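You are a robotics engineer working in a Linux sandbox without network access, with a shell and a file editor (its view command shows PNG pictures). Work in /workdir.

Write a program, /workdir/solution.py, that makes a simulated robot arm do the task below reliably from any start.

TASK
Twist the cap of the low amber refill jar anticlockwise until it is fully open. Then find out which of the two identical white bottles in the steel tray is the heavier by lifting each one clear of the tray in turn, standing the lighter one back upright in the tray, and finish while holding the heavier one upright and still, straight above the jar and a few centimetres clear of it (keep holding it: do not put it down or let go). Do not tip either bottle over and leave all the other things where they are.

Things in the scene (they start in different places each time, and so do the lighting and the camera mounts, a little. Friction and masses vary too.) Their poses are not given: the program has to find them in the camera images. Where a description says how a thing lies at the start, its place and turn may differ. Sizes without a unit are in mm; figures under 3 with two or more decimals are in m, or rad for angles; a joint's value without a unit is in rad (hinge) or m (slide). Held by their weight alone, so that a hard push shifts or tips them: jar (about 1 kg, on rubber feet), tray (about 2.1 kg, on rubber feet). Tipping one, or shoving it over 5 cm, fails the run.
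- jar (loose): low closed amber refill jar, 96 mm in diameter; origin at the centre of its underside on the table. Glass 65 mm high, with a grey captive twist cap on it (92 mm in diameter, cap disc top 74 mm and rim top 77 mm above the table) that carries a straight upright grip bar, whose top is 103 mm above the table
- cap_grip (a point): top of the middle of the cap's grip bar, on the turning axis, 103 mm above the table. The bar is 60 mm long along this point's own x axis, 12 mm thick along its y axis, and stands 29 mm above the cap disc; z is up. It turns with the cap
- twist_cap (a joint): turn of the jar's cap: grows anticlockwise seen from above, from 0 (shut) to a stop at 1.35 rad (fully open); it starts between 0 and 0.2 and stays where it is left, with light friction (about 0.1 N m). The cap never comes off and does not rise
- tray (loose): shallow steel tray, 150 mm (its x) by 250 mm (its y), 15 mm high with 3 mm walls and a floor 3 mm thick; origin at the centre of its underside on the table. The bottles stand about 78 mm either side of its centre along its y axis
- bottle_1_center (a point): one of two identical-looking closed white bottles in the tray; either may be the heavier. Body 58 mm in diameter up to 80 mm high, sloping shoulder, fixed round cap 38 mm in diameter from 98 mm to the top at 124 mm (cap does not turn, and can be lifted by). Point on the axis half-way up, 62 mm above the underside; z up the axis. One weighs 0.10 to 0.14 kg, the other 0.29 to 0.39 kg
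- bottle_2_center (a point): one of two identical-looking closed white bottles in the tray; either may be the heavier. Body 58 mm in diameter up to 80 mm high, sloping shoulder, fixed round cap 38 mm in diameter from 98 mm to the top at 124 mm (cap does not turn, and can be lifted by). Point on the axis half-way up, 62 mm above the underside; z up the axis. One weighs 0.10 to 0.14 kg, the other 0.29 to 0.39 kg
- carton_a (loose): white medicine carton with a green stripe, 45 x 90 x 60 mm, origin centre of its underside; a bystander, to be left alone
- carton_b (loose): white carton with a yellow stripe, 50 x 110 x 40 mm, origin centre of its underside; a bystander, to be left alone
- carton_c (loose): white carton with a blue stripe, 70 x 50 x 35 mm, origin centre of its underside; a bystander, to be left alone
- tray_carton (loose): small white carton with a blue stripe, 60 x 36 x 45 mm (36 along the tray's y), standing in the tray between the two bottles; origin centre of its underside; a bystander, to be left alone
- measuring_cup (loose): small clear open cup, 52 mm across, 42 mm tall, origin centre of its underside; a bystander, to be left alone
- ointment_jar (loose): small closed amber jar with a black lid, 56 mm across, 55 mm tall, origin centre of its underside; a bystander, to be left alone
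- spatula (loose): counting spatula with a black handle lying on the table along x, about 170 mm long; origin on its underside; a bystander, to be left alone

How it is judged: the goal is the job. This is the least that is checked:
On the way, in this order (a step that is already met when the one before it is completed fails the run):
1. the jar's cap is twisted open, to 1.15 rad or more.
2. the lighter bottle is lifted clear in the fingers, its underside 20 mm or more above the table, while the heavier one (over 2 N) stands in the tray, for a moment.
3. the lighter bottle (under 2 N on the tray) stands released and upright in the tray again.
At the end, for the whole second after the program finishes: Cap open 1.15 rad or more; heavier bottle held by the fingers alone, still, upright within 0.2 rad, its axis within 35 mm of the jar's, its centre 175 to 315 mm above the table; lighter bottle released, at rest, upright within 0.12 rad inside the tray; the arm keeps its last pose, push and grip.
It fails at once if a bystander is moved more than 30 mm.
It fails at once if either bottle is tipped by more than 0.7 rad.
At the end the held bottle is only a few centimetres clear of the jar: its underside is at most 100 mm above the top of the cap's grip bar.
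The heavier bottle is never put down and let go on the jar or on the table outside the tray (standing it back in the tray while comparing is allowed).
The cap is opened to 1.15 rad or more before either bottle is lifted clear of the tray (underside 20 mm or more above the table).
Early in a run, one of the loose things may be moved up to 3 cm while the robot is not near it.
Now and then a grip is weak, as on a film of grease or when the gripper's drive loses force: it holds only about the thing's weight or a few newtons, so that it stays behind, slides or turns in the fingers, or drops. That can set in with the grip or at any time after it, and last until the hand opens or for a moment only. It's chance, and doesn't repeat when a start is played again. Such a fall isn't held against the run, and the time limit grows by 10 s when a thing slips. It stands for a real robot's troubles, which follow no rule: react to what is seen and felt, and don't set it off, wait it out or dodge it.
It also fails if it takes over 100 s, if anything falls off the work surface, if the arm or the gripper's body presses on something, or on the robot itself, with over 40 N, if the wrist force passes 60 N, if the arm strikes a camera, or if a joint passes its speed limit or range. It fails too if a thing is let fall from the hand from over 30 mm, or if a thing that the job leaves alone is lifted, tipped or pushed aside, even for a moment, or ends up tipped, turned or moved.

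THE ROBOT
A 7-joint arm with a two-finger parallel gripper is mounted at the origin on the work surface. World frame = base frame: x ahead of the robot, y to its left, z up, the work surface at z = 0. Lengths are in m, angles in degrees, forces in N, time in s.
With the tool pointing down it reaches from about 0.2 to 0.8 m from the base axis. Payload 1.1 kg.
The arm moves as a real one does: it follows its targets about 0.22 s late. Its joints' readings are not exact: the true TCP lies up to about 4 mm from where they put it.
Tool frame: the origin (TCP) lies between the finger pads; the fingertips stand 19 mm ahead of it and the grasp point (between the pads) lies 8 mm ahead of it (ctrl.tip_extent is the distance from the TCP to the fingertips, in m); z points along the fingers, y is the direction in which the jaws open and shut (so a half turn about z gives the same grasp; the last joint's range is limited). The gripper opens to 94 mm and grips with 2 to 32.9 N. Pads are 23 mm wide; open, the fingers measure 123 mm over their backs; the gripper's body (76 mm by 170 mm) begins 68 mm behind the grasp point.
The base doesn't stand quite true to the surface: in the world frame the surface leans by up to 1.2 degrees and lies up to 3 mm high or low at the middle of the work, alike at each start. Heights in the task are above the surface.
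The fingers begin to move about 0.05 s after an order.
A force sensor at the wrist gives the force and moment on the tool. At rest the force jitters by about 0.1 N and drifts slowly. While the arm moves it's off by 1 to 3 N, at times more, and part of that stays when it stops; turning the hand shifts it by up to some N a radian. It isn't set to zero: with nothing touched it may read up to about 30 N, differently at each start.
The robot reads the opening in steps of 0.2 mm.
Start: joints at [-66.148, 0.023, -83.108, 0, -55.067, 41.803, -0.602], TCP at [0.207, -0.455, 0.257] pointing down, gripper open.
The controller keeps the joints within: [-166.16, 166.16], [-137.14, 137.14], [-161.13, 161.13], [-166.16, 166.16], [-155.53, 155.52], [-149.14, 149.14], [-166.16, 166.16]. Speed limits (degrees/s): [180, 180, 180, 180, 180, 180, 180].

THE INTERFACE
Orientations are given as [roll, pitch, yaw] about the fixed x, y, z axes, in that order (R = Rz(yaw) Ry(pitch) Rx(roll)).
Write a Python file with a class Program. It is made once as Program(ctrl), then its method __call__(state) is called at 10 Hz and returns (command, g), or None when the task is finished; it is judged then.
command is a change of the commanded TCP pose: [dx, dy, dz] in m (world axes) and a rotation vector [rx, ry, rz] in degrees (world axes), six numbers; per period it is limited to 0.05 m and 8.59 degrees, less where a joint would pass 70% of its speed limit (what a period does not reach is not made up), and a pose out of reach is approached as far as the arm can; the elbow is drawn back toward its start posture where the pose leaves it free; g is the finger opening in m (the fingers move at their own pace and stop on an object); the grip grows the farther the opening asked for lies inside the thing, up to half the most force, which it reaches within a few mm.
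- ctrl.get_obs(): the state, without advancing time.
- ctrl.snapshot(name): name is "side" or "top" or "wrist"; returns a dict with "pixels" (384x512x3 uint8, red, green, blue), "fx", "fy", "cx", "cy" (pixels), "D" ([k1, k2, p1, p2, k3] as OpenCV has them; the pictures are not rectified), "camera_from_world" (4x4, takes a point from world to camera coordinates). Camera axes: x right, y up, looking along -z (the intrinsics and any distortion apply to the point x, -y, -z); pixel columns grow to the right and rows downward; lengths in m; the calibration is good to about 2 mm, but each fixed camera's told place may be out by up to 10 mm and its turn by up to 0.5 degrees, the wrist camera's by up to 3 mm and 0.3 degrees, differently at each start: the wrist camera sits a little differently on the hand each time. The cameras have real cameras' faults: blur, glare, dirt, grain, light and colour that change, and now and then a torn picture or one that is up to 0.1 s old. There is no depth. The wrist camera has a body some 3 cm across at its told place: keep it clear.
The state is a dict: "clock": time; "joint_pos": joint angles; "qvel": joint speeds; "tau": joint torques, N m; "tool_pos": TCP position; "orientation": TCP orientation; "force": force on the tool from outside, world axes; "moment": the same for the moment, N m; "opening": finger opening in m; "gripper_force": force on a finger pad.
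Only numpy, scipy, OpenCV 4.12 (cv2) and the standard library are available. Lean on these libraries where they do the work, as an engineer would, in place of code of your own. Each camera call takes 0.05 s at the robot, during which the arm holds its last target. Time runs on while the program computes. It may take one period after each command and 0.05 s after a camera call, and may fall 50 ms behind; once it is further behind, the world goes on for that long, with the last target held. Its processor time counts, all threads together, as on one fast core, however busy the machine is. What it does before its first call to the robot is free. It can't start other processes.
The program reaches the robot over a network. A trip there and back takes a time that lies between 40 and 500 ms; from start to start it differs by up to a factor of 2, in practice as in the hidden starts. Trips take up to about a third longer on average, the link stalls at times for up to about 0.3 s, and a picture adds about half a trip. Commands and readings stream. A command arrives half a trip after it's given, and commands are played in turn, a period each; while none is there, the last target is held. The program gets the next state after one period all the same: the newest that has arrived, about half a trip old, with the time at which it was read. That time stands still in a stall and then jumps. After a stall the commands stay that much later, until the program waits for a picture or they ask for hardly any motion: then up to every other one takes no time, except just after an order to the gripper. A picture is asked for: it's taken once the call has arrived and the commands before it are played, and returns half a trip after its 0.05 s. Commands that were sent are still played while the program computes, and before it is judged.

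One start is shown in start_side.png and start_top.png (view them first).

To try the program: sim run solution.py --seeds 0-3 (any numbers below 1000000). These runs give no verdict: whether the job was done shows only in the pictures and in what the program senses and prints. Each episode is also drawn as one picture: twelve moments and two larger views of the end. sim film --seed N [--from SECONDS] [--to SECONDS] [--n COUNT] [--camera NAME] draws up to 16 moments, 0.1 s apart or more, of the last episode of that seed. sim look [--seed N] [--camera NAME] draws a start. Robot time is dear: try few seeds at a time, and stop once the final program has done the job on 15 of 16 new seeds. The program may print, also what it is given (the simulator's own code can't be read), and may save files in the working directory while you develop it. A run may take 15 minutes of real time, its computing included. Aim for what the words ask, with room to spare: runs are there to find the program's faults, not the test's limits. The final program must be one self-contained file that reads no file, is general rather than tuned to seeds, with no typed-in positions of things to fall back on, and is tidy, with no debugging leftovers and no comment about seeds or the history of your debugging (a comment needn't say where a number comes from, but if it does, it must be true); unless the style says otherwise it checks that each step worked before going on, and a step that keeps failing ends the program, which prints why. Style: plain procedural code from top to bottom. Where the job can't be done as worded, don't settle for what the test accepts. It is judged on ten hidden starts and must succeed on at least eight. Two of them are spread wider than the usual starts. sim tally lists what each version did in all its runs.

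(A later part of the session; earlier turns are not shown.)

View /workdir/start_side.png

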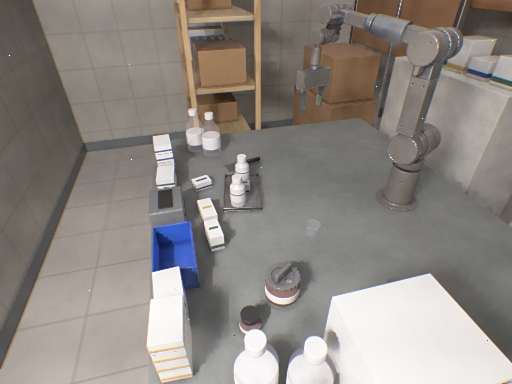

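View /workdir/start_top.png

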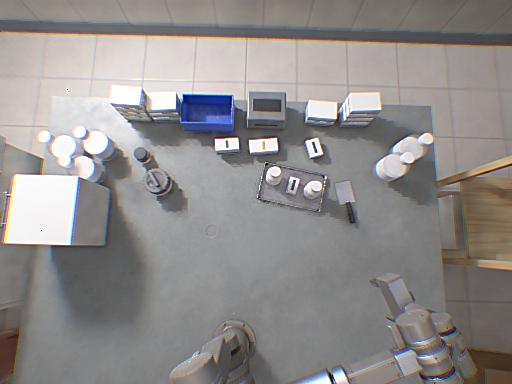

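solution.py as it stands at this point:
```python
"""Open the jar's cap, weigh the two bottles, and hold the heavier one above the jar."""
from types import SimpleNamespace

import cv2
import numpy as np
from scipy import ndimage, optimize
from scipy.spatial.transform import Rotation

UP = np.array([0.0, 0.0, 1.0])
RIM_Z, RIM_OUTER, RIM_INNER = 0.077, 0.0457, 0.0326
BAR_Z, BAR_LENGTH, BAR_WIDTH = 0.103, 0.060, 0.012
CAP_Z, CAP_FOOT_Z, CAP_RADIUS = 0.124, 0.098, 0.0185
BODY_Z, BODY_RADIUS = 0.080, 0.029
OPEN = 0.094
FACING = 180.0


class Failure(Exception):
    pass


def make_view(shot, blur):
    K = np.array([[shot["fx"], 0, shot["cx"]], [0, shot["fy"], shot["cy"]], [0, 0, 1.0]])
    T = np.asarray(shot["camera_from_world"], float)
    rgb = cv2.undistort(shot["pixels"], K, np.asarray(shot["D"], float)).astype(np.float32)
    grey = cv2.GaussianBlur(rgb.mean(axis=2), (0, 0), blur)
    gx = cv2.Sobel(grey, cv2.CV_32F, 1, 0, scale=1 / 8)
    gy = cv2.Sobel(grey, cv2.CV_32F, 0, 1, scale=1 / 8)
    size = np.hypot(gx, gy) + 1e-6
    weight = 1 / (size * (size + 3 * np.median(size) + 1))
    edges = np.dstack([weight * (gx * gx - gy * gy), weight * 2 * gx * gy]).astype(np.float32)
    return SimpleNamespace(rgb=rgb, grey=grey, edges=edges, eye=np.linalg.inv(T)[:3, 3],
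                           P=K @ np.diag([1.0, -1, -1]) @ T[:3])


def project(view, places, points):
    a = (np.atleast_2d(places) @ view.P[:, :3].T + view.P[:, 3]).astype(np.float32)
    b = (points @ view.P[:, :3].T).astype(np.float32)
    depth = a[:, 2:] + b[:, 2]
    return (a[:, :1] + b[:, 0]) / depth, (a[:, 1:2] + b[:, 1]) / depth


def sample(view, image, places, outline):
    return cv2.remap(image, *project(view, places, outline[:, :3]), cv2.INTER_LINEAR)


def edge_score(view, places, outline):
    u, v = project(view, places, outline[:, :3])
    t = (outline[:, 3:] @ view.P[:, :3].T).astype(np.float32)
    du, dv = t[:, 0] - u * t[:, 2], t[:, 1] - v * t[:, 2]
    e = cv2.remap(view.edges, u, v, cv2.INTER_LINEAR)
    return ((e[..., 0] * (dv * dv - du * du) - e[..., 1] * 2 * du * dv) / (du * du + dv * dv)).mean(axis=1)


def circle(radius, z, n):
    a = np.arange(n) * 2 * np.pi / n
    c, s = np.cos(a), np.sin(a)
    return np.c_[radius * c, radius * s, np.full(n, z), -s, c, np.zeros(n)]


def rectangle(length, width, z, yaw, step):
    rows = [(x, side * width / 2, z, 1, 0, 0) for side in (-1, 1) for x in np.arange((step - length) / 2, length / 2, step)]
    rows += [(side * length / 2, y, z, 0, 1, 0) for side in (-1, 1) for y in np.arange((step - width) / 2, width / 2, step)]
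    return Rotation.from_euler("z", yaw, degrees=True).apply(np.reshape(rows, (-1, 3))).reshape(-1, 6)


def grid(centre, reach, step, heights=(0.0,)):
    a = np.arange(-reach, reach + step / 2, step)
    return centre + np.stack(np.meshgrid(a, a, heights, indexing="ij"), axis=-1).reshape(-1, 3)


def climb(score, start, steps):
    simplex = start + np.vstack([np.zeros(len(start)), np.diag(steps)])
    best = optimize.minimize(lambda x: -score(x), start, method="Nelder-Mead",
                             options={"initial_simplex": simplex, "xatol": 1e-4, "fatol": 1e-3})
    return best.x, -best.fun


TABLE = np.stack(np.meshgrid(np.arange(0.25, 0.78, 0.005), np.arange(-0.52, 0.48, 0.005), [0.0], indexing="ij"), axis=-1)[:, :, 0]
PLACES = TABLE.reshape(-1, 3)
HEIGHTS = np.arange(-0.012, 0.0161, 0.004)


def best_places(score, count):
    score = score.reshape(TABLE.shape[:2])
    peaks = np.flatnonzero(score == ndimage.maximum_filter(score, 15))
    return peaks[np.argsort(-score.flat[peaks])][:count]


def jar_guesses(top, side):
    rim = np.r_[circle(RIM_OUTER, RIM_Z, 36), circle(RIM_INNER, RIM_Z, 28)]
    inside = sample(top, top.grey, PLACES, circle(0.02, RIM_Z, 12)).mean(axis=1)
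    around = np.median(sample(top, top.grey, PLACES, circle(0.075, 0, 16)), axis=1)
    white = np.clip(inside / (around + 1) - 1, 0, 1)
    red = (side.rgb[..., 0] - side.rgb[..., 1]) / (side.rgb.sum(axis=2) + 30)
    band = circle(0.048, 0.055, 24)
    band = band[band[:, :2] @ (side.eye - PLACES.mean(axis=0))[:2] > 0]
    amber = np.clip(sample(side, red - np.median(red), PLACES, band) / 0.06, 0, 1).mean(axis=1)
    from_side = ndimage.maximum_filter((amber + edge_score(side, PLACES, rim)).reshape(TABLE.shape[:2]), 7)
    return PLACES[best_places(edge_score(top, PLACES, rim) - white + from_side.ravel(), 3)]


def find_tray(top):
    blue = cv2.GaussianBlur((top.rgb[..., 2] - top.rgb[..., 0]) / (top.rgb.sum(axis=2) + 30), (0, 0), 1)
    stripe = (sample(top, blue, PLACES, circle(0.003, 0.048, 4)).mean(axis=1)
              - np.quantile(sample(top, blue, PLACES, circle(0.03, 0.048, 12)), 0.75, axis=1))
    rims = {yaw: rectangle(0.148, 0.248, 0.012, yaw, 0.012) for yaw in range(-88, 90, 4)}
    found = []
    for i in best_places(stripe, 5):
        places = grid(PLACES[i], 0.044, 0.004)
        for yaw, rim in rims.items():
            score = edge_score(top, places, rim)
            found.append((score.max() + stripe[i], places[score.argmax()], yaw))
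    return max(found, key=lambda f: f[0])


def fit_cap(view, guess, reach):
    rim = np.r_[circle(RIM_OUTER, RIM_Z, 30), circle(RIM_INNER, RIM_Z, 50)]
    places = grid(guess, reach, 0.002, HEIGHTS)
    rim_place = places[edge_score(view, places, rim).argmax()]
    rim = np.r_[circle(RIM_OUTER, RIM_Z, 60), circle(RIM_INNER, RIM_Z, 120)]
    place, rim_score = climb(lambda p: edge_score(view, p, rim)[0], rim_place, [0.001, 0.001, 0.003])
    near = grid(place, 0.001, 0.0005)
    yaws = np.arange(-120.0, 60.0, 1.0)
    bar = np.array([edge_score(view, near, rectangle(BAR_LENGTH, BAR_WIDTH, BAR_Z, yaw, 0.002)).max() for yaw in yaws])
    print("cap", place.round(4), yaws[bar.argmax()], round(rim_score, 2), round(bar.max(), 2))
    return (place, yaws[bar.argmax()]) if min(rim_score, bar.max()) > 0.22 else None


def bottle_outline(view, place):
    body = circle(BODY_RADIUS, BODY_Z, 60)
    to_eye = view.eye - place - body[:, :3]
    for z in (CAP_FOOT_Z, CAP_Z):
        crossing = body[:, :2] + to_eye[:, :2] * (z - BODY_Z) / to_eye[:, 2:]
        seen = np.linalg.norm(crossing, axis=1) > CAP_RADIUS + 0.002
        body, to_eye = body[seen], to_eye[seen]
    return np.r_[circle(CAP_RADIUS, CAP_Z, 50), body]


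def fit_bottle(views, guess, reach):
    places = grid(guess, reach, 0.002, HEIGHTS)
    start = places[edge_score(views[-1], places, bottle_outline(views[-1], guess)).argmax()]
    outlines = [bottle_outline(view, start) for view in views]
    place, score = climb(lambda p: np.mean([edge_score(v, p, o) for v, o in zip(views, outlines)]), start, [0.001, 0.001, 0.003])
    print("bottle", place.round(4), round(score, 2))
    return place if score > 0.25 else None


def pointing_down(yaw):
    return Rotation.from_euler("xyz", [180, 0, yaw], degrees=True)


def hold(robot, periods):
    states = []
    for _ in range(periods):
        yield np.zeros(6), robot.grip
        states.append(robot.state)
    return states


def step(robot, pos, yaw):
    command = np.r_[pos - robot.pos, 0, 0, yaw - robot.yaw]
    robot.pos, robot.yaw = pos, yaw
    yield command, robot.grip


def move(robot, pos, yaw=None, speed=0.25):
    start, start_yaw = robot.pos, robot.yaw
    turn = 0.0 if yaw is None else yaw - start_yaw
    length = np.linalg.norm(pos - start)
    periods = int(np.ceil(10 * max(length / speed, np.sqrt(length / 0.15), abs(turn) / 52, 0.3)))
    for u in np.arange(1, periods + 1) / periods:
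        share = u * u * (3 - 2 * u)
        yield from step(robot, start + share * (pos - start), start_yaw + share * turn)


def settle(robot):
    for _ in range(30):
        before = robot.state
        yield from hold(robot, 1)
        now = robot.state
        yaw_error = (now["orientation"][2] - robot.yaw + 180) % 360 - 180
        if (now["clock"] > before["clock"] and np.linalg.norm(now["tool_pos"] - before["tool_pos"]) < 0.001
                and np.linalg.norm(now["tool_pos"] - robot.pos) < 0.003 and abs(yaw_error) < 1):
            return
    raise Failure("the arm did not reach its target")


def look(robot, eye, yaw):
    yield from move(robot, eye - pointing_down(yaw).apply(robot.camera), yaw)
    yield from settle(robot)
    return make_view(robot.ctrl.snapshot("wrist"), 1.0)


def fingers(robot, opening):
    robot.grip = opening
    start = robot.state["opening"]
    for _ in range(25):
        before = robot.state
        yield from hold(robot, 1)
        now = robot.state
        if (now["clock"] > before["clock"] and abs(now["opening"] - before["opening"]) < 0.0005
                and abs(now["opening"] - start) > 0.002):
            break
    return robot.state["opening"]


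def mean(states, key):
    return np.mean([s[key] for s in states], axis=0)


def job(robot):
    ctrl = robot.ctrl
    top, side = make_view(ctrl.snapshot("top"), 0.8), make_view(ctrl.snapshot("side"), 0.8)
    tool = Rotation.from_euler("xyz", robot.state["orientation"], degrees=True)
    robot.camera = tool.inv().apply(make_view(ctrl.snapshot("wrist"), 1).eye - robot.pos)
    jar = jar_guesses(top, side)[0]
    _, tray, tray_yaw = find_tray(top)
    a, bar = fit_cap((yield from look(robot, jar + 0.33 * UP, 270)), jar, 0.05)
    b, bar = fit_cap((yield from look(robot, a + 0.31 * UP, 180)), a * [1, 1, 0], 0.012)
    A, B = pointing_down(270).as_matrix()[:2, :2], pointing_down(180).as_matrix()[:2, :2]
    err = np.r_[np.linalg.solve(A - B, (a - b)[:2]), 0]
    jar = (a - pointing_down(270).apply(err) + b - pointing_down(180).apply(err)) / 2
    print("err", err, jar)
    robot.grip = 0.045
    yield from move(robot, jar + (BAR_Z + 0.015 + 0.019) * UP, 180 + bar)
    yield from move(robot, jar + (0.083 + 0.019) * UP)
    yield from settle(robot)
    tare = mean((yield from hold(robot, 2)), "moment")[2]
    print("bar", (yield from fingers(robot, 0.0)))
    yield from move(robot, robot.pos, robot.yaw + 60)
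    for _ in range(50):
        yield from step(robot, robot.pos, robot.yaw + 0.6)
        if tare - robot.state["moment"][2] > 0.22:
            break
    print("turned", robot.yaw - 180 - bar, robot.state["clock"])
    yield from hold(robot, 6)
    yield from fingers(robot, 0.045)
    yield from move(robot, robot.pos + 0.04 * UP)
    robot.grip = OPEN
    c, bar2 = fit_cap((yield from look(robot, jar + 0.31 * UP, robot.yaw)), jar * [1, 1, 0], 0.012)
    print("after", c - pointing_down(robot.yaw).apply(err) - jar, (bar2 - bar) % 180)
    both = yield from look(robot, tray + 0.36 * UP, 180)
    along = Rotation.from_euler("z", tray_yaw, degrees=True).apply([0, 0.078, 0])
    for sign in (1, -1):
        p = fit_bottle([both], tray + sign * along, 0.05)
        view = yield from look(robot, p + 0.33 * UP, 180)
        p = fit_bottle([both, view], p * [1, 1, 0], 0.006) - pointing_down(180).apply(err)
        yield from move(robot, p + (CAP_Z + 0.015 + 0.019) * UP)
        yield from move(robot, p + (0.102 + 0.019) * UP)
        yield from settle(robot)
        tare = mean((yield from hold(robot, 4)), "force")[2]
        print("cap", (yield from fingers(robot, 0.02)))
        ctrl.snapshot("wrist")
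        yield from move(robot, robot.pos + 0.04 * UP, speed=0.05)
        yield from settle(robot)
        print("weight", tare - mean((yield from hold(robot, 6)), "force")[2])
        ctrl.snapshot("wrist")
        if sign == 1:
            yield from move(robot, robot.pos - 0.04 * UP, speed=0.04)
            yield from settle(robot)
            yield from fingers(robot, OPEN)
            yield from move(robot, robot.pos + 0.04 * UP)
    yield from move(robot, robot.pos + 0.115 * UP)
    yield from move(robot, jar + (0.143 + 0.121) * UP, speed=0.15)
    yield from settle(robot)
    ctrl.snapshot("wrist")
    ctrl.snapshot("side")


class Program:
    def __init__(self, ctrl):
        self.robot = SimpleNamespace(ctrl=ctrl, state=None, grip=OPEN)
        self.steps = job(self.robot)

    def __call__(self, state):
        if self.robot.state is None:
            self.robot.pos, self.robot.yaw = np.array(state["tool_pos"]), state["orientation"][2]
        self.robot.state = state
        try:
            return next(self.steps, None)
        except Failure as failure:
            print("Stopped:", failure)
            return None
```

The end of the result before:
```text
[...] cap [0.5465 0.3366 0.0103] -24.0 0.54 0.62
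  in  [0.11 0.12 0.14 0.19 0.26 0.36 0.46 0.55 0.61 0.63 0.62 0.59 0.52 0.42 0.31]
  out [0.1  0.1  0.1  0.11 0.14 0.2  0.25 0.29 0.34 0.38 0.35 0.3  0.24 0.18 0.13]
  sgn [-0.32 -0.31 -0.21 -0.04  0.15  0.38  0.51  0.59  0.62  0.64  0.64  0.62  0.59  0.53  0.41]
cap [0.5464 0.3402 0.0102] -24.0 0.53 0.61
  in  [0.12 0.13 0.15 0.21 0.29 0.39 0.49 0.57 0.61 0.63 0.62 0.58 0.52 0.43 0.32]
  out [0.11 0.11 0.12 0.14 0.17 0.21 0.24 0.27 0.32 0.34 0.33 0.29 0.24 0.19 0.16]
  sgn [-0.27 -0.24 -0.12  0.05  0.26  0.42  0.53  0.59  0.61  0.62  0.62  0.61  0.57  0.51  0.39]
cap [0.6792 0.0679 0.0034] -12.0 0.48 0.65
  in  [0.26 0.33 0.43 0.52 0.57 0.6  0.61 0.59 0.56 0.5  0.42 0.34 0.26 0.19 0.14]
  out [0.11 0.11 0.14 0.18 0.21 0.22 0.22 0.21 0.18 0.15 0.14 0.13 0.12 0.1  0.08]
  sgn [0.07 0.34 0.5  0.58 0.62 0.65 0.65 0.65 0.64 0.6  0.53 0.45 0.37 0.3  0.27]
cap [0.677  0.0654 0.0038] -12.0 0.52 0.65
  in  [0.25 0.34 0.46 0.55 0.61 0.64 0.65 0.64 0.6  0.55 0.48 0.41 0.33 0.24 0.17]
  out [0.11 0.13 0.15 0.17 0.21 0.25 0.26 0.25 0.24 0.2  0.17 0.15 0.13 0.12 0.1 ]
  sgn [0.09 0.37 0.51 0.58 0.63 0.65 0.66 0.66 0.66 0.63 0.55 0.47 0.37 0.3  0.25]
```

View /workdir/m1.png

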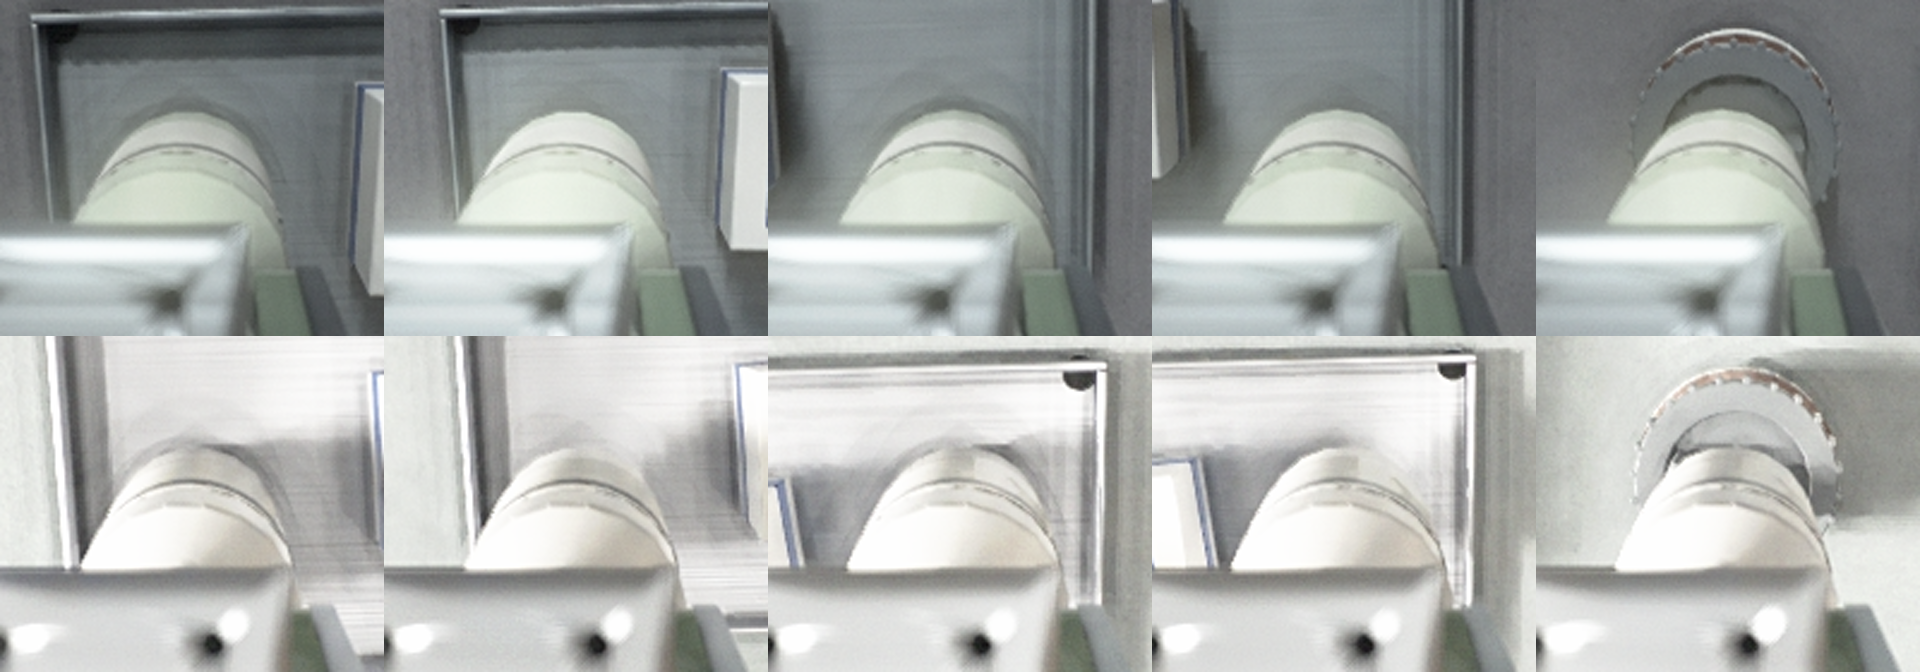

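```bash
cd /workdir; cat > solution.py <<'E'
"""Twist the jar's cap open, weigh both bottles, and hold the heavier one above the jar.

The fixed cameras give rough places; the wrist camera gives exact ones by fitting the
known circles and rectangles of each thing to the edges in its pictures. Every function
that moves the robot is a generator that yields one command per period; job() runs them
in order. Lengths are in m, angles in degrees. A "place" is the centre of a thing's underside.
"""
from types import SimpleNamespace

import cv2
import numpy as np
from scipy import ndimage, optimize
from scipy.spatial.transform import Rotation

UP = np.array([0.0, 0.0, 1.0])

# The things: heights above their undersides, and sizes of the edges that show.
RIM_Z, RIM_OUTER, RIM_INNER = 0.077, 0.0457, 0.0326
BAR_Z, BAR_LENGTH, BAR_WIDTH = 0.103, 0.060, 0.012
CAP_Z, CAP_FOOT_Z, CAP_RADIUS, CAP_WIDTH = 0.124, 0.098, 0.0185, 0.038
BODY_Z, BODY_RADIUS, LABEL_Z = 0.080, 0.029, 0.060
TRAY_Z, TRAY_X, TRAY_Y, BOTTLE_OFFSET = 0.015, 0.147, 0.247, 0.078
LEAST_TURN, MOST_TURN = np.degrees([1.15, 1.35])

# The hand. At yaw FACING the wrist camera is on the side away from the base.
OPEN, BAR_OPEN, SQUEEZE = 0.094, 0.045, 0.010
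FACING = 180.0
BAR_GRIP_Z, CAP_GRIP_Z = 0.083, 0.102  # of the fingertips
FIRM_GRIP = 10.0                       # N on a pad
PRESS = 8.0                            # N on the jar, so that it does not turn with its cap
WEIGH_LIFT, CARRY_LIFT, FINAL_GAP = 0.030, 0.155, 0.040
SLIDE_LIMIT = 0.005
TRIES = 4

# Where the fixed cameras search, and the heights that the leaning surface may have.
TABLE = np.stack(np.meshgrid(np.arange(0.25, 0.78, 0.005), np.arange(-0.52, 0.48, 0.005), 0.0,
                             indexing="ij"), axis=-1)[:, :, 0]
PLACES = TABLE.reshape(-1, 3)
HEIGHTS = np.arange(-0.012, 0.0161, 0.004)


class Failure(Exception):
    """A step kept failing, so the job ends."""


# ---------------------------------------------------------------- pictures and outlines

def take_view(ctrl, camera, blur=1.0, count=1):
    """Take an undistorted picture (the mean of `count`), with its edges and projection."""
    shots = [ctrl.snapshot(camera) for _ in range(count)]
    shot = shots[-1]
    K = np.array([[shot["fx"], 0, shot["cx"]], [0, shot["fy"], shot["cy"]], [0, 0, 1.0]])
    T = np.asarray(shot["camera_from_world"], float)
    pixels = np.mean([s["pixels"] for s in shots], axis=0, dtype=np.float32)
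    rgb = cv2.undistort(pixels, K, np.asarray(shot["D"], float))
    grey = cv2.GaussianBlur(rgb.mean(axis=2), (0, 0), blur)
    gx = cv2.Sobel(grey, cv2.CV_32F, 1, 0, scale=1 / 8)
    gy = cv2.Sobel(grey, cv2.CV_32F, 0, 1, scale=1 / 8)
    # Edges are kept as doubled angles with a strength that levels off at 1, so that
    # neither their polarity nor the lighting matters.
    size = np.hypot(gx, gy) + 1e-6
    weight = 1 / (size * (size + 3 * np.median(size) + 1))
    edges = np.dstack([weight * (gx * gx - gy * gy), weight * 2 * gx * gy]).astype(np.float32)
    return SimpleNamespace(rgb=rgb, grey=grey, gy=gy, edges=edges, eye=np.linalg.inv(T)[:3, 3],
                           P=K @ np.diag([1.0, -1, -1]) @ T[:3])


def circle(radius, z, n):
    """Outline of a level circle. An outline has one row per point: position, then tangent."""
    angle = np.arange(n) * 2 * np.pi / n
    c, s = np.cos(angle), np.sin(angle)
    return np.c_[radius * c, radius * s, np.full(n, z), -s, c, np.zeros(n)]


def rectangle(size_x, size_y, z, yaw, spacing):
    """Outline of a level rectangle."""
    xs = np.arange((spacing - size_x) / 2, size_x / 2, spacing)
    ys = np.arange((spacing - size_y) / 2, size_y / 2, spacing)
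    rows = [(x, side * size_y / 2, z, 1, 0, 0) for side in (-1, 1) for x in xs]
    rows += [(side * size_x / 2, y, z, 0, 1, 0) for side in (-1, 1) for y in ys]
    return Rotation.from_euler("z", yaw, degrees=True).apply(np.reshape(rows, (-1, 3))).reshape(-1, 6)


def project(view, places, outline):
    """Pixel columns and rows of the outline's points, one row of them for each place."""
    a = (np.atleast_2d(places) @ view.P[:, :3].T + view.P[:, 3]).astype(np.float32)
    b = (outline[:, :3] @ view.P[:, :3].T).astype(np.float32)
    depth = a[:, 2:] + b[:, 2]
    return (a[:, :1] + b[:, 0]) / depth, (a[:, 1:2] + b[:, 1]) / depth


def sample(view, image, places, outline):
    """The image's values along the outline, one row for each place."""
    return cv2.remap(image, *project(view, places, outline), cv2.INTER_LINEAR)


def edge_score(view, places, outline):
    """How well the picture's edges run along the outline at each place, from -1 to 1."""
    u, v = project(view, places, outline)
    tangent = (outline[:, 3:] @ view.P[:, :3].T).astype(np.float32)
    du, dv = tangent[:, 0] - u * tangent[:, 2], tangent[:, 1] - v * tangent[:, 2]
    edge = cv2.remap(view.edges, u, v, cv2.INTER_LINEAR)
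    along = edge[..., 0] * (dv * dv - du * du) - edge[..., 1] * 2 * du * dv
    return (along / (du * du + dv * dv)).mean(axis=1)


def grid(centre, reach, spacing, heights):
    """Places within `reach` of the centre, at the given heights."""
    offsets = np.arange(-reach, reach + spacing / 2, spacing)
    axes = np.meshgrid(centre[0] + offsets, centre[1] + offsets, heights, indexing="ij")
    return np.stack(axes, axis=-1).reshape(-1, 3)


def refine(score, start):
    """The place near `start` with the highest score, and that score."""
    simplex = start + np.vstack([np.zeros(3), np.diag([0.001, 0.001, 0.003])])
    best = optimize.minimize(lambda place: -score(place).item(), start, method="Nelder-Mead",
                             options={"initial_simplex": simplex, "xatol": 1e-4, "fatol": 1e-3})
    return best.x, -best.fun


def peaks(score, count):
    """Indices into PLACES of the highest separate peaks of a score."""
    score = score.reshape(TABLE.shape[:2])
    found = np.flatnonzero(score == ndimage.maximum_filter(score, 15))
    return found[np.argsort(-score.flat[found])][:count]


# ---------------------------------------------------------------- finding the things

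def guess_jar(top, side):
    """Likely places of the jar, best first: a round rim, not white, above an amber band."""
    rim = np.r_[circle(RIM_OUTER, RIM_Z, 36), circle(RIM_INNER, RIM_Z, 28)]
    inside = sample(top, top.grey, PLACES, circle(0.02, RIM_Z, 12)).mean(axis=1)
    around = np.median(sample(top, top.grey, PLACES, circle(0.075, 0, 16)), axis=1)
    from_top = edge_score(top, PLACES, rim) - np.clip(inside / (around + 1) - 1, 0, 1)
    red = (side.rgb[..., 0] - side.rgb[..., 1]) / (side.rgb.sum(axis=2) + 30)
    band = circle(0.048, 0.055, 24)
    band = band[band[:, :2] @ (side.eye - PLACES.mean(axis=0))[:2] > 0]
    amber = np.clip(sample(side, red - np.median(red), PLACES, band) / 0.06, 0, 1).mean(axis=1)
    from_side = (amber + edge_score(side, PLACES, rim)).reshape(TABLE.shape[:2])
    # The filter allows for the two cameras' disagreement.
    return PLACES[peaks(from_top + ndimage.maximum_filter(from_side, 7).ravel(), 3)]


def fit_tray(view, guess, yaws, reach):
    """The tray's rim near a guess."""
    places = grid(guess, reach, 0.004, 0.0)
    scores = np.array([edge_score(view, places, rectangle(TRAY_X, TRAY_Y, TRAY_Z, yaw, 0.012)) for yaw in yaws])
    i, j = np.unravel_index(scores.argmax(), scores.shape)
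    return SimpleNamespace(place=places[j], yaw=yaws[i], score=scores[i, j])


def guess_tray(top):
    """Likely poses of the tray, best first: its rim around a carton's blue stripe."""
    blue = cv2.GaussianBlur((top.rgb[..., 2] - top.rgb[..., 0]) / (top.rgb.sum(axis=2) + 30), (0, 0), 1)
    stripe = (sample(top, blue, PLACES, circle(0.003, 0.048, 4)).mean(axis=1)
              - np.quantile(sample(top, blue, PLACES, circle(0.03, 0.048, 12)), 0.75, axis=1))
    trays = []
    for i in peaks(stripe, 5):
        trays.append(fit_tray(top, PLACES[i], np.arange(-88, 90, 4), 0.044))
        trays[-1].score += stripe[i]
    return sorted(trays, key=lambda tray: -tray.score)[:3]


def fit_jar(view, guess, reach):
    """The jar's place and the direction of its bar, or None if it is not seen."""
    def score(places, n=120):
        # The rim is brighter than the groove inside it, which tells the groove's two edges apart.
        rise = (sample(view, view.grey, places, circle(RIM_INNER + 0.0006, RIM_Z, n))
                - sample(view, view.grey, places, circle(RIM_INNER - 0.0006, RIM_Z, n)))
        rim = np.r_[circle(RIM_OUTER, RIM_Z, n // 2), circle(RIM_INNER, RIM_Z, n)]
        return (2 * edge_score(view, places, rim) + (rise / (np.abs(rise) + 4)).mean(axis=1)) / 3

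    places = grid(guess, reach, 0.002, HEIGHTS)
    place, rim_score = refine(score, places[score(places, 40).argmax()])
    near = grid(place, 0.001, 0.0005, place[2])
    yaws = np.arange(-120.0, 60.0)
    bar = [edge_score(view, near, rectangle(BAR_LENGTH, BAR_WIDTH, BAR_Z, yaw, 0.002)).max() for yaw in yaws]
    print("DBG jar", place.round(4), yaws[np.argmax(bar)], round(rim_score, 2), round(max(bar), 2))
    if rim_score < 0.28 or max(bar) < 0.22:
        return None
    return SimpleNamespace(place=place, bar=yaws[np.argmax(bar)])


def bottle_outline(view, place):
    """The top of an upright bottle's cap, and what the cap does not hide of its shoulder."""
    body = circle(BODY_RADIUS, BODY_Z, 60)
    for z in (CAP_FOOT_Z, CAP_Z):
        to_eye = view.eye - place - body[:, :3]
        crossing = body[:, :2] + to_eye[:, :2] * (z - BODY_Z) / to_eye[:, 2:]
        body = body[np.linalg.norm(crossing, axis=1) > CAP_RADIUS + 0.002]
    return np.r_[circle(CAP_RADIUS, CAP_Z, 50), body]


def fit_bottle(views, guess, reach):
    """The place of an upright bottle that fits all the views, or None if it is not seen."""
    places = grid(guess, reach, 0.002, HEIGHTS)
    start = places[sum(edge_score(view, places, bottle_outline(view, guess)) for view in views).argmax()]
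    outlines = [bottle_outline(view, start) for view in views]
    place, score = refine(lambda p: np.mean([edge_score(v, p, o) for v, o in zip(views, outlines)]), start)
    print("DBG bottle", len(views), place.round(4), round(score, 2))
    return place if score > 0.3 else None


def measure_slide(robot, grip):
    """How far the held bottle has slid down, from its label's shift in the wrist picture.

    A bottle that has swung in the fingers, or is not recognised, counts as slid too.
    """
    label = np.array([-pointing_down(FACING).apply([BODY_RADIUS, 0, 0]) + z * UP for z in (LABEL_Z, LABEL_Z - 0.01)])
    (u, _), (v, v_lower) = (a[0] for a in project(grip.view, grip.seen_at, label))
    now = take_view(robot.ctrl, "wrist")
    zoom, margin = 4, 10

    def patch(view, border):
        cut = cv2.getRectSubPix(view.gy, (30 + 2 * border, 16 + 2 * border), (float(u), float(v)))
        return cv2.resize(cut, None, fx=zoom, fy=zoom, interpolation=cv2.INTER_CUBIC)

    match = cv2.matchTemplate(patch(now, margin), patch(grip.view, 0), cv2.TM_CCOEFF_NORMED)
    _, likeness, _, (_, row) = cv2.minMaxLoc(match)
    slide = 0.01 * abs((row / zoom - margin) / (v_lower - v))
    print("DBG slide %.1f like %.2f" % (slide * 1000, likeness))
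    engaged = CAP_Z - CAP_GRIP_Z
    return min(slide, engaged) if likeness > 0.5 else engaged


# ---------------------------------------------------------------- moving and feeling

def pointing_down(yaw):
    return Rotation.from_euler("xyz", [180, 0, yaw], degrees=True)


def step(robot, pos, yaw):
    """Spend one period commanding the TCP to a pose."""
    command = np.r_[pos - robot.pos, 0, 0, yaw - robot.yaw]
    robot.pos, robot.yaw = pos, yaw
    yield command, robot.opening


def next_reading(robot):
    """Hold still until a newer state has arrived."""
    clock = robot.state["clock"]
    while robot.state["clock"] <= clock:
        yield from step(robot, robot.pos, robot.yaw)


def average(robot, key, count):
    """Hold still and return the mean of the next readings."""
    values = []
    for _ in range(count):
        yield from next_reading(robot)
        values.append(robot.state[key])
    return np.mean(values, axis=0)


def ease(length, turn, speed):
    """The share of a smooth move that is done after each of its periods."""
    periods = int(np.ceil(10 * max(length / speed, np.sqrt(length / 0.15), abs(turn) / 52, 0.3)))
    u = np.arange(1, periods + 1) / periods
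    return u * u * (3 - 2 * u)


def move(robot, pos, yaw=None, speed=0.25, only_while=None):
    """Move in a straight line. Returns False if it broke off as `only_while` failed."""
    start, start_yaw = robot.pos, robot.yaw
    turn = 0.0 if yaw is None else yaw - start_yaw
    for share in ease(np.linalg.norm(pos - start), turn, speed):
        if only_while and not only_while(robot):
            return False
        yield from step(robot, start + share * (pos - start), start_yaw + share * turn)
    return True


def settle(robot):
    """Wait for the arm to come to rest at its target. Returns whether it did."""
    for _ in range(20):
        before = robot.state["tool_pos"]
        yield from next_reading(robot)
        pos, yaw = robot.state["tool_pos"], robot.state["orientation"][2]
        if (np.linalg.norm(pos - before) < 0.001 and np.linalg.norm(pos - robot.pos) < 0.003
                and abs((yaw - robot.yaw + 180) % 360 - 180) < 1):
            return True
    return False


def look(robot, place, height, yaw):
    """Put the wrist camera straight above a place and take a picture."""
    yield from move(robot, place + height * UP - pointing_down(yaw).apply(robot.camera), yaw)
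    if not (yield from settle(robot)):
        robot.pos = np.array(robot.state["tool_pos"])
    return take_view(robot.ctrl, "wrist")


def corrected(robot, place):
    """A place seen by the wrist camera at the present yaw, less the camera's mounting error."""
    return place - pointing_down(robot.yaw).apply(robot.camera_error)


def grasp(robot, place, top_z, grip_z, width, yaw):
    """Lower the open fingers round a part and close them on it.

    Returns the force and moment read just before closing, or None if the grip is bad.
    """
    tips = robot.ctrl.tip_extent
    yield from move(robot, place + (top_z + tips + 0.015) * UP, yaw)
    yield from move(robot, place + (grip_z + tips) * UP)
    if not (yield from settle(robot)):
        return None
    force = yield from average(robot, "force", 4)
    tare = SimpleNamespace(force=force[2], moment=robot.state["moment"][2])
    robot.opening = width - SQUEEZE
    for _ in range(15):
        yield from next_reading(robot)
        if robot.state["gripper_force"] > FIRM_GRIP and abs(robot.state["opening"] - width) < 0.003:
            return tare
    return None


def release(robot, opening):
    """Open the fingers, see that they did open, and rise clear."""
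    robot.opening = opening
    for _ in range(30):
        yield from next_reading(robot)
        if robot.state["opening"] > opening - 0.01:
            yield from move(robot, robot.pos + 0.045 * UP)
            robot.opening = OPEN
            return
    raise Failure("the fingers did not open")


# ---------------------------------------------------------------- the jar

def look_at_jar(robot, guess, yaw, reach=0.012):
    """Look until the jar is seen from straight above. Returns None if it is not there."""
    for _ in range(3):
        view = yield from look(robot, guess, 0.32, yaw)
        jar = fit_jar(view, guess, reach)
        if jar and np.linalg.norm((jar.place - guess)[:2]) < 0.03:
            return jar
        guess, reach = jar.place if jar else guess, 0.06
    return None


def locate_jar(robot, guesses):
    """Find the jar. Two looks a quarter turn apart also give the camera's mounting error."""
    for guess in guesses:
        for _ in range(2):
            first = yield from look_at_jar(robot, guess, FACING + 90, 0.06)
            if first is None:
                break
            guess = first.place
            second = yield from look_at_jar(robot, guess, FACING)
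            if second is None:
                continue
            turns = [pointing_down(yaw).as_matrix() for yaw in (FACING + 90, FACING)]
            apart = first.place - second.place
            error = np.r_[np.linalg.solve((turns[0] - turns[1])[:2, :2], apart[:2]), 0]
            print("DBG err", error.round(4), apart[2].round(4))
            if np.linalg.norm(error) < 0.008 and abs(apart[2]) < 0.006 and abs(bar_turn(first, second)) < 6:
                robot.camera_error = error
                second.place = corrected(robot, second.place) + apart[2] / 2 * UP
                return second
    raise Failure("the jar was not found")


def bar_turn(before, after):
    """The anticlockwise turn of the bar between two looks."""
    return (after.bar - before.bar + 45) % 180 - 45


def twist(robot, tare, turned, friction):
    """Turn the gripped bar, pressing on it: briskly where the stop cannot be, then slowly.

    Returns whether the stop was felt, and the cap's friction as known by now.
    """
    start, start_yaw = robot.pos, robot.yaw

    def turn_to(angle):
        excess = robot.state["force"][2] - tare.force - PRESS
        sunk = np.clip(robot.pos[2] - start[2] + np.clip(3e-5 * excess, -3e-4, 3e-4), -0.004, 0.002)
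        yield from step(robot, start + sunk * UP, start_yaw + angle)
        return tare.moment - robot.state["moment"][2]

    def prised_open():
        return robot.state["opening"] > BAR_WIDTH + 0.004

    for _ in range(10):
        yield from turn_to(0.0)
        if robot.state["force"][2] - tare.force > PRESS / 2:
            break
    brisk = max(LEAST_TURN - 6 - turned, 0.0)
    moments = []
    for share in ease(0.0, 1.3 * brisk, 1.0):
        moments.append((yield from turn_to(share * brisk)))
        if prised_open():
            return False, friction
    if brisk > 20:
        friction = max(friction, np.median(moments[-6:]))
    for angle in np.arange(brisk, max(MOST_TURN - turned, 0.0) + 12, 0.6):
        moments.append((yield from turn_to(angle)))
        if prised_open():
            break
        if min(moments[-2:]) > friction + 0.05:
            print("DBG stop at", angle + turned, friction, np.round(moments[-4:], 3))
            return True, friction
    return False, friction


def open_cap(robot, jar):
    """Twist the cap until its stop is felt and its turn is seen. Returns the jar's place."""
    shut, turned, friction = jar, 0.0, 0.1
    for _ in range(TRIES):
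        robot.opening = BAR_OPEN
        yaw = FACING + shut.bar + turned
        tare = yield from grasp(robot, jar.place, BAR_Z, BAR_GRIP_Z, BAR_WIDTH, yaw)
        at_stop = False
        if tare:
            at_stop, friction = yield from twist(robot, tare, turned, friction)
        yield from release(robot, BAR_OPEN)
        jar = yield from look_at_jar(robot, jar.place, np.clip(robot.yaw, FACING, FACING + 90))
        if jar is None:
            raise Failure("the jar was not seen again after twisting")
        jar.place = np.r_[corrected(robot, jar.place)[:2], shut.place[2]]
        turned = bar_turn(shut, jar)
        print(f"Cap turned by {turned:.0f} degrees; its stop was {'felt' if at_stop else 'not felt'}.")
        if at_stop and turned > LEAST_TURN - 2:
            return jar.place
    raise Failure("the cap did not reach its stop")


# ---------------------------------------------------------------- the bottles

def locate_bottles(robot, guesses):
    """Find both bottles from above the tray. That view is kept to fix their heights."""
    for tray in guesses:
        for _ in range(3):
            guess = tray.place
            view = yield from look(robot, guess, 0.36, FACING)
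            tray = fit_tray(view, guess, tray.yaw + np.arange(-10, 11, 2), 0.06)
            print("DBG tray", tray.place.round(4), tray.yaw, round(tray.score, 2))
            if np.linalg.norm(tray.place - guess) > 0.025:
                continue
            along = Rotation.from_euler("z", tray.yaw, degrees=True).apply([0, BOTTLE_OFFSET, 0])
            places = [fit_bottle([view], tray.place + side * along, 0.05) for side in (1, -1)]
            if all(place is not None for place in places):
                return [SimpleNamespace(place=place, side_view=view, weight=None) for place in places]
    raise Failure("the two bottles were not found")


def look_at_bottle(robot, bottle):
    """Bring bottle.place up to date from straight above it."""
    for reach in (0.012, 0.06, 0.06):
        view = yield from look(robot, bottle.place, 0.33, FACING)
        place = fit_bottle([view], bottle.place, reach)
        if place is None:
            continue
        shift = np.linalg.norm((place - bottle.place)[:2])
        bottle.place = np.r_[place[:2], bottle.place[2]]
        if bottle.side_view and shift < 0.008:
            place = fit_bottle([bottle.side_view, view], place, 0.004)
            bottle.place = bottle.place if place is None else place
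        bottle.side_view = None
        if shift < 0.03:
            return
    raise Failure("a bottle was not seen standing where it should be")


def in_hand(robot):
    return robot.state["opening"] > CAP_WIDTH - 0.004


def held_firmly(robot):
    return in_hand(robot) and robot.state["gripper_force"] > FIRM_GRIP


def put_back(robot, grip, slide):
    """Stand the held bottle where it was taken from, feeling for the tray, and let go."""
    # Lower than this, fingers that had lost the bottle would come down on top of it.
    safe = grip.pos + (CAP_Z - CAP_GRIP_Z) * UP
    yield from move(robot, safe, speed=0.08, only_while=in_hand)
    yield from settle(robot)
    yield from move(robot, grip.pos + min(slide + 0.004, CAP_Z - CAP_GRIP_Z) * UP, only_while=in_hand)
    while in_hand(robot) and robot.pos[2] > grip.pos[2] - 0.001 and robot.state["force"][2] < grip.tare + 2:
        yield from step(robot, robot.pos - 0.0007 * UP, robot.yaw)
    yield from settle(robot)
    print("DBG down: force %.1f dz %.1f" % (robot.state["force"][2] - grip.tare, 1000 * (robot.pos[2] - grip.pos[2])))
    yield from release(robot, OPEN)


def lift(robot, bottle):
    """Lift a bottle clear of the tray and weigh it. Returns the grip, which has held."""
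    for _ in range(TRIES):
        yield from look_at_bottle(robot, bottle)
        tare = yield from grasp(robot, corrected(robot, bottle.place), CAP_Z, CAP_GRIP_Z, CAP_WIDTH, FACING)
        if tare is None:
            print("The grip on the bottle was bad.")
            yield from release(robot, OPEN)
            continue
        grip = SimpleNamespace(pos=robot.pos, tare=tare.force, seen_at=bottle.place,
                               view=take_view(robot.ctrl, "wrist"))
        yield from move(robot, grip.pos + WEIGH_LIFT * UP, speed=0.03)
        yield from settle(robot)
        weight = grip.tare - (yield from average(robot, "force", 6))[2]
        slide = measure_slide(robot, grip)
        if held_firmly(robot) and slide < SLIDE_LIMIT and weight > 0.5:
            print(f"The bottle weighs {weight:.2f} N.")
            bottle.weight = weight
            return grip
        print("The bottle slipped while it was lifted.")
        yield from put_back(robot, grip, slide)
    raise Failure("a bottle could not be lifted")


def find_heavier(robot, bottles):
    """Weigh both bottles in turn. Returns the heavier one and the grip that holds it."""
    first, second = bottles
    for _ in range(2):
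        grip = yield from lift(robot, first)
        yield from put_back(robot, grip, 0.0)
        grip = yield from lift(robot, second)
        if second.weight > first.weight + 0.7:
            return second, grip
        yield from put_back(robot, grip, 0.0)
        if first.weight > second.weight + 0.7:
            return first, (yield from lift(robot, first))
    raise Failure("the bottles' weights could not be told apart")


def hold_above_jar(robot, bottle, grip, jar_place):
    """Carry the held bottle to above the jar. If it slips, take it back and grip it anew."""
    for _ in range(TRIES):
        goal = jar_place + (BAR_Z + FINAL_GAP + CAP_GRIP_Z + robot.ctrl.tip_extent) * UP
        above_tray = grip.pos + CARRY_LIFT * UP
        for waypoint in (above_tray, np.r_[goal[:2], max(goal[2], above_tray[2])], goal):
            yield from move(robot, waypoint, speed=0.15, only_while=held_firmly)
        arrived = (yield from settle(robot)) and np.allclose(robot.pos, goal)
        slide = measure_slide(robot, grip)
        yield from next_reading(robot)
        if arrived and held_firmly(robot) and slide < SLIDE_LIMIT:
            return
        print("The bottle slipped while it was carried.")
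        if np.linalg.norm((robot.pos - grip.pos)[:2]) > 0.002:
            yield from move(robot, np.r_[robot.pos[:2], above_tray[2] + slide], only_while=in_hand)
            yield from move(robot, above_tray + slide * UP, speed=0.15, only_while=in_hand)
        if in_hand(robot):
            yield from put_back(robot, grip, slide)
        else:
            robot.opening = OPEN
            bottle.place = np.r_[robot.pos[:2], bottle.place[2]]
        grip = yield from lift(robot, bottle)
    raise Failure("the bottle kept slipping")


# ---------------------------------------------------------------- the job

def job(robot):
    ctrl = robot.ctrl
    robot.pos, robot.yaw = np.array(robot.state["tool_pos"]), robot.state["orientation"][2]
    robot.camera = pointing_down(robot.yaw).inv().apply(take_view(ctrl, "wrist").eye - robot.pos)
    top = take_view(ctrl, "top", blur=0.8, count=2)
    side = take_view(ctrl, "side", blur=0.8)

    jar = yield from locate_jar(robot, guess_jar(top, side))
    jar_place = yield from open_cap(robot, jar)
    bottles = yield from locate_bottles(robot, guess_tray(top))
    heavier, grip = yield from find_heavier(robot, bottles)
    yield from hold_above_jar(robot, heavier, grip, jar_place)
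    print("Done: holding the heavier bottle above the open jar.")


class Program:
    def __init__(self, ctrl):
        self.robot = SimpleNamespace(ctrl=ctrl, state=None, opening=OPEN)
        self.commands = job(self.robot)

    def __call__(self, state):
        self.robot.state = state
        try:
            return next(self.commands, None)
        except Failure as failure:
            print(f"Stopped: {failure}.")
            return None
E
cat solution.py devtail.py > dev.py; sim run dev.py --seeds 0-3
```

```text
seed 0: ran (42.65 s, 0.6 s of it while the program computed)
  peaks (forces smoothed over 0.04 s; joint_speed as a share of its limit): {'wrist_N': 13.99, 'joint_speed': 0.46}
  printed:
    data/r_1799219226390211.pkl
    DBG jar [0.4515 0.1979 0.0088] -23.0 0.61 0.75
    DBG jar [0.451  0.1973 0.009 ] -22.0 0.64 0.72
    DBG err [-0.0001 -0.0005  0.    ] -0.0001
    DBG stop at 73.69014644004469 0.1 [0.135 0.145 0.154 0.151]
    DBG jar [0.452  0.1989 0.0088] 51.0 0.62 0.68
    Cap turned by 73 degrees; its stop was felt.
    DBG tray [ 0.485 -0.15   0.   ] 2 0.57
    DBG bottle 1 [ 0.4656 -0.0723  0.0074] 0.54
    DBG bottle 1 [ 0.505  -0.2272  0.0069] 0.47
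    DBG bottle 1 [ 0.4655 -0.073   0.0088] 0.52
    DBG bottle 2 [ 0.4656 -0.0728  0.0093] 0.52
    DBG slide 0.0 like 0.99
    The bottle weighs 1.62 N.
    DBG down: force -1.3 dz -1.6
    DBG bottle 1 [ 0.5052 -0.2274  0.0065] 0.52
    DBG bottle 2 [ 0.5051 -0.2272  0.0068] 0.5
    DBG slide 0.0 like 0.98
    The bottle weighs 3.10 N.
    DBG slide 0.8 like 0.93
    Done: holding the heavier bottle above the open jar.
seed 1: ran (54.35 s, 0.9 s of it while the program computed)
  peaks (forces smoothed over 0.04 s; joint_speed as a share of its limit): {'wrist_N': 16.38, 'joint_speed': 0.46}
  printed:
    data/r_1799219226392305.pkl
    DBG jar [0.5129 0.215  0.0088] 9.0 0.57 0.55
    DBG jar [0.5131 0.2149 0.0084] 9.0 0.55 0.48
    DBG jar [0.5158 0.217  0.0077] 9.0 0.53 0.51
    DBG err [-0.0003  0.0024  0.    ] 0.0007
    DBG stop at 77.8901464400447 0.11875343198440409 [0.122 0.126 0.194 0.236]
    DBG jar [0.5138 0.2144 0.0089] -94.0 0.55 0.61
    Cap turned by 77 degrees; its stop was felt.
    DBG tray [ 0.484 -0.022  0.   ] 0 0.52
    DBG bottle 1 [0.4951 0.0577 0.0027] 0.66
    DBG bottle 1 [ 0.4669 -0.1009  0.0026] 0.66
    DBG bottle 1 [0.4935 0.0551 0.0051] 0.55
    DBG bottle 2 [0.4938 0.0553 0.0084] 0.56
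    DBG slide 0.0 like 0.99
    The bottle weighs 3.82 N.
    DBG down: force 15.8 dz 0.5
    DBG bottle 1 [ 0.4674 -0.0987  0.0037] 0.58
    DBG bottle 2 [ 0.4673 -0.0992  0.0071] 0.59
    DBG slide 3.1 like 0.97
    The bottle weighs 1.13 N.
    DBG down: force -0.9 dz -1.6
    DBG bottle 1 [0.4935 0.0543 0.005 ] 0.56
    DBG slide 0.0 like 0.99
    The bottle weighs 3.71 N.
    DBG slide 0.0 like 0.98
    Done: holding the heavier bottle above the open jar.
seed 2: ran (57.63 s, 0.7 s of it while the program computed)
  peaks (forces smoothed over 0.04 s; joint_speed as a share of its limit): {'wrist_N': 11.06, 'joint_speed': 0.47}
  printed:
    data/r_1799219226377834.pkl
    DBG jar [0.441  0.2327 0.0064] -29.0 0.54 0.65
    DBG jar [0.4396 0.2326 0.0067] -29.0 0.57 0.69
    DBG err [ 0.0006 -0.0008  0.    ] -0.0003
    DBG stop at 81.49014644004471 0.1 [0.144 0.141 0.156 0.16 ]
    DBG jar [0.441  0.2332 0.0073] 52.0 0.53 0.61
    Cap turned by 81 degrees; its stop was felt.
    DBG tray [ 0.556 -0.27   0.   ] -8 0.55
    DBG bottle 1 [ 5.76e-01 -1.75e-01  4.00e-04] 0.61
    DBG bottle 1 [ 0.5529 -0.3292  0.0057] 0.65
    DBG bottle 1 [ 0.5751 -0.1774  0.0006] 0.66
    DBG bottle 2 [ 0.5752 -0.1767  0.0046] 0.59
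    DBG slide 0.0 like 0.99
    The bottle weighs 3.82 N.
    DBG down: force -3.7 dz -1.6
    DBG bottle 1 [ 0.5535 -0.3307 -0.0011] 0.67
    DBG bottle 2 [ 5.534e-01 -3.309e-01  3.000e-04] 0.65
    DBG slide 0.0 like 0.95
    The bottle weighs 1.68 N.
    DBG down: force -1.2 dz -1.6
    DBG bottle 1 [ 0.5752 -0.177   0.    ] 0.67
    DBG slide 0.0 like 0.99
    The bottle weighs 3.85 N.
    DBG slide 0.7 like 0.95
    Done: holding the heavier bottle above the open jar.
seed 3: ran (53.57 s, 0.71 s of it while the program computed)
  peaks (forces smoothed over 0.04 s; joint_speed as a share of its limit): {'wrist_N': 12.52, 'joint_speed': 0.45}
  printed:
    data/r_1799219226382098.pkl
    DBG jar [0.5616 0.2016 0.008 ] 24.0 0.58 0.7
    DBG jar [0.5636 0.2004 0.0081] 24.0 0.58 0.7
    DBG err [-0.0016  0.0004  0.    ] -0.0001
    DBG stop at 80.8901464400447 0.1 [0.078 0.104 0.156 0.173]
    DBG jar [0.5628 0.2023 0.0087] -77.0 0.55 0.63
    Cap turned by 79 degrees; its stop was felt.
    DBG tray [ 0.482 -0.221  0.   ] 8 0.56
    DBG bottle 1 [ 0.4818 -0.1395  0.0049] 0.59
    DBG bottle 1 [ 0.4842 -0.3021  0.0015] 0.62
    DBG bottle 1 [ 0.4812 -0.142   0.0032] 0.62
    DBG bottle 2 [ 0.4815 -0.1411  0.0082] 0.58
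    DBG slide 0.0 like 0.96
    The bottle weighs 3.37 N.
    DBG down: force -0.2 dz -1.6
    DBG bottle 1 [ 0.4846 -0.3009  0.0025] 0.61
    DBG bottle 2 [ 0.4844 -0.3012  0.0038] 0.6
    DBG slide 0.0 like 0.92
    The bottle weighs 1.48 N.
    DBG down: force 2.2 dz -1.6
    DBG bottle 1 [ 0.4815 -0.1421  0.0036] 0.62
    DBG slide 0.0 like 0.96
    The bottle weighs 3.31 N.
    DBG slide 0.8 like 0.92
    Done: holding the heavier bottle above the open jar.
seed 0 drawn, picture: /workdir/pics/film_33_0.png
seed 1 drawn, picture: /workdir/pics/film_33_1.png
seed 2 drawn, picture: /workdir/pics/film_33_2.png
seed 3 drawn, picture: /workdir/pics/film_33_3.png
4 run
```

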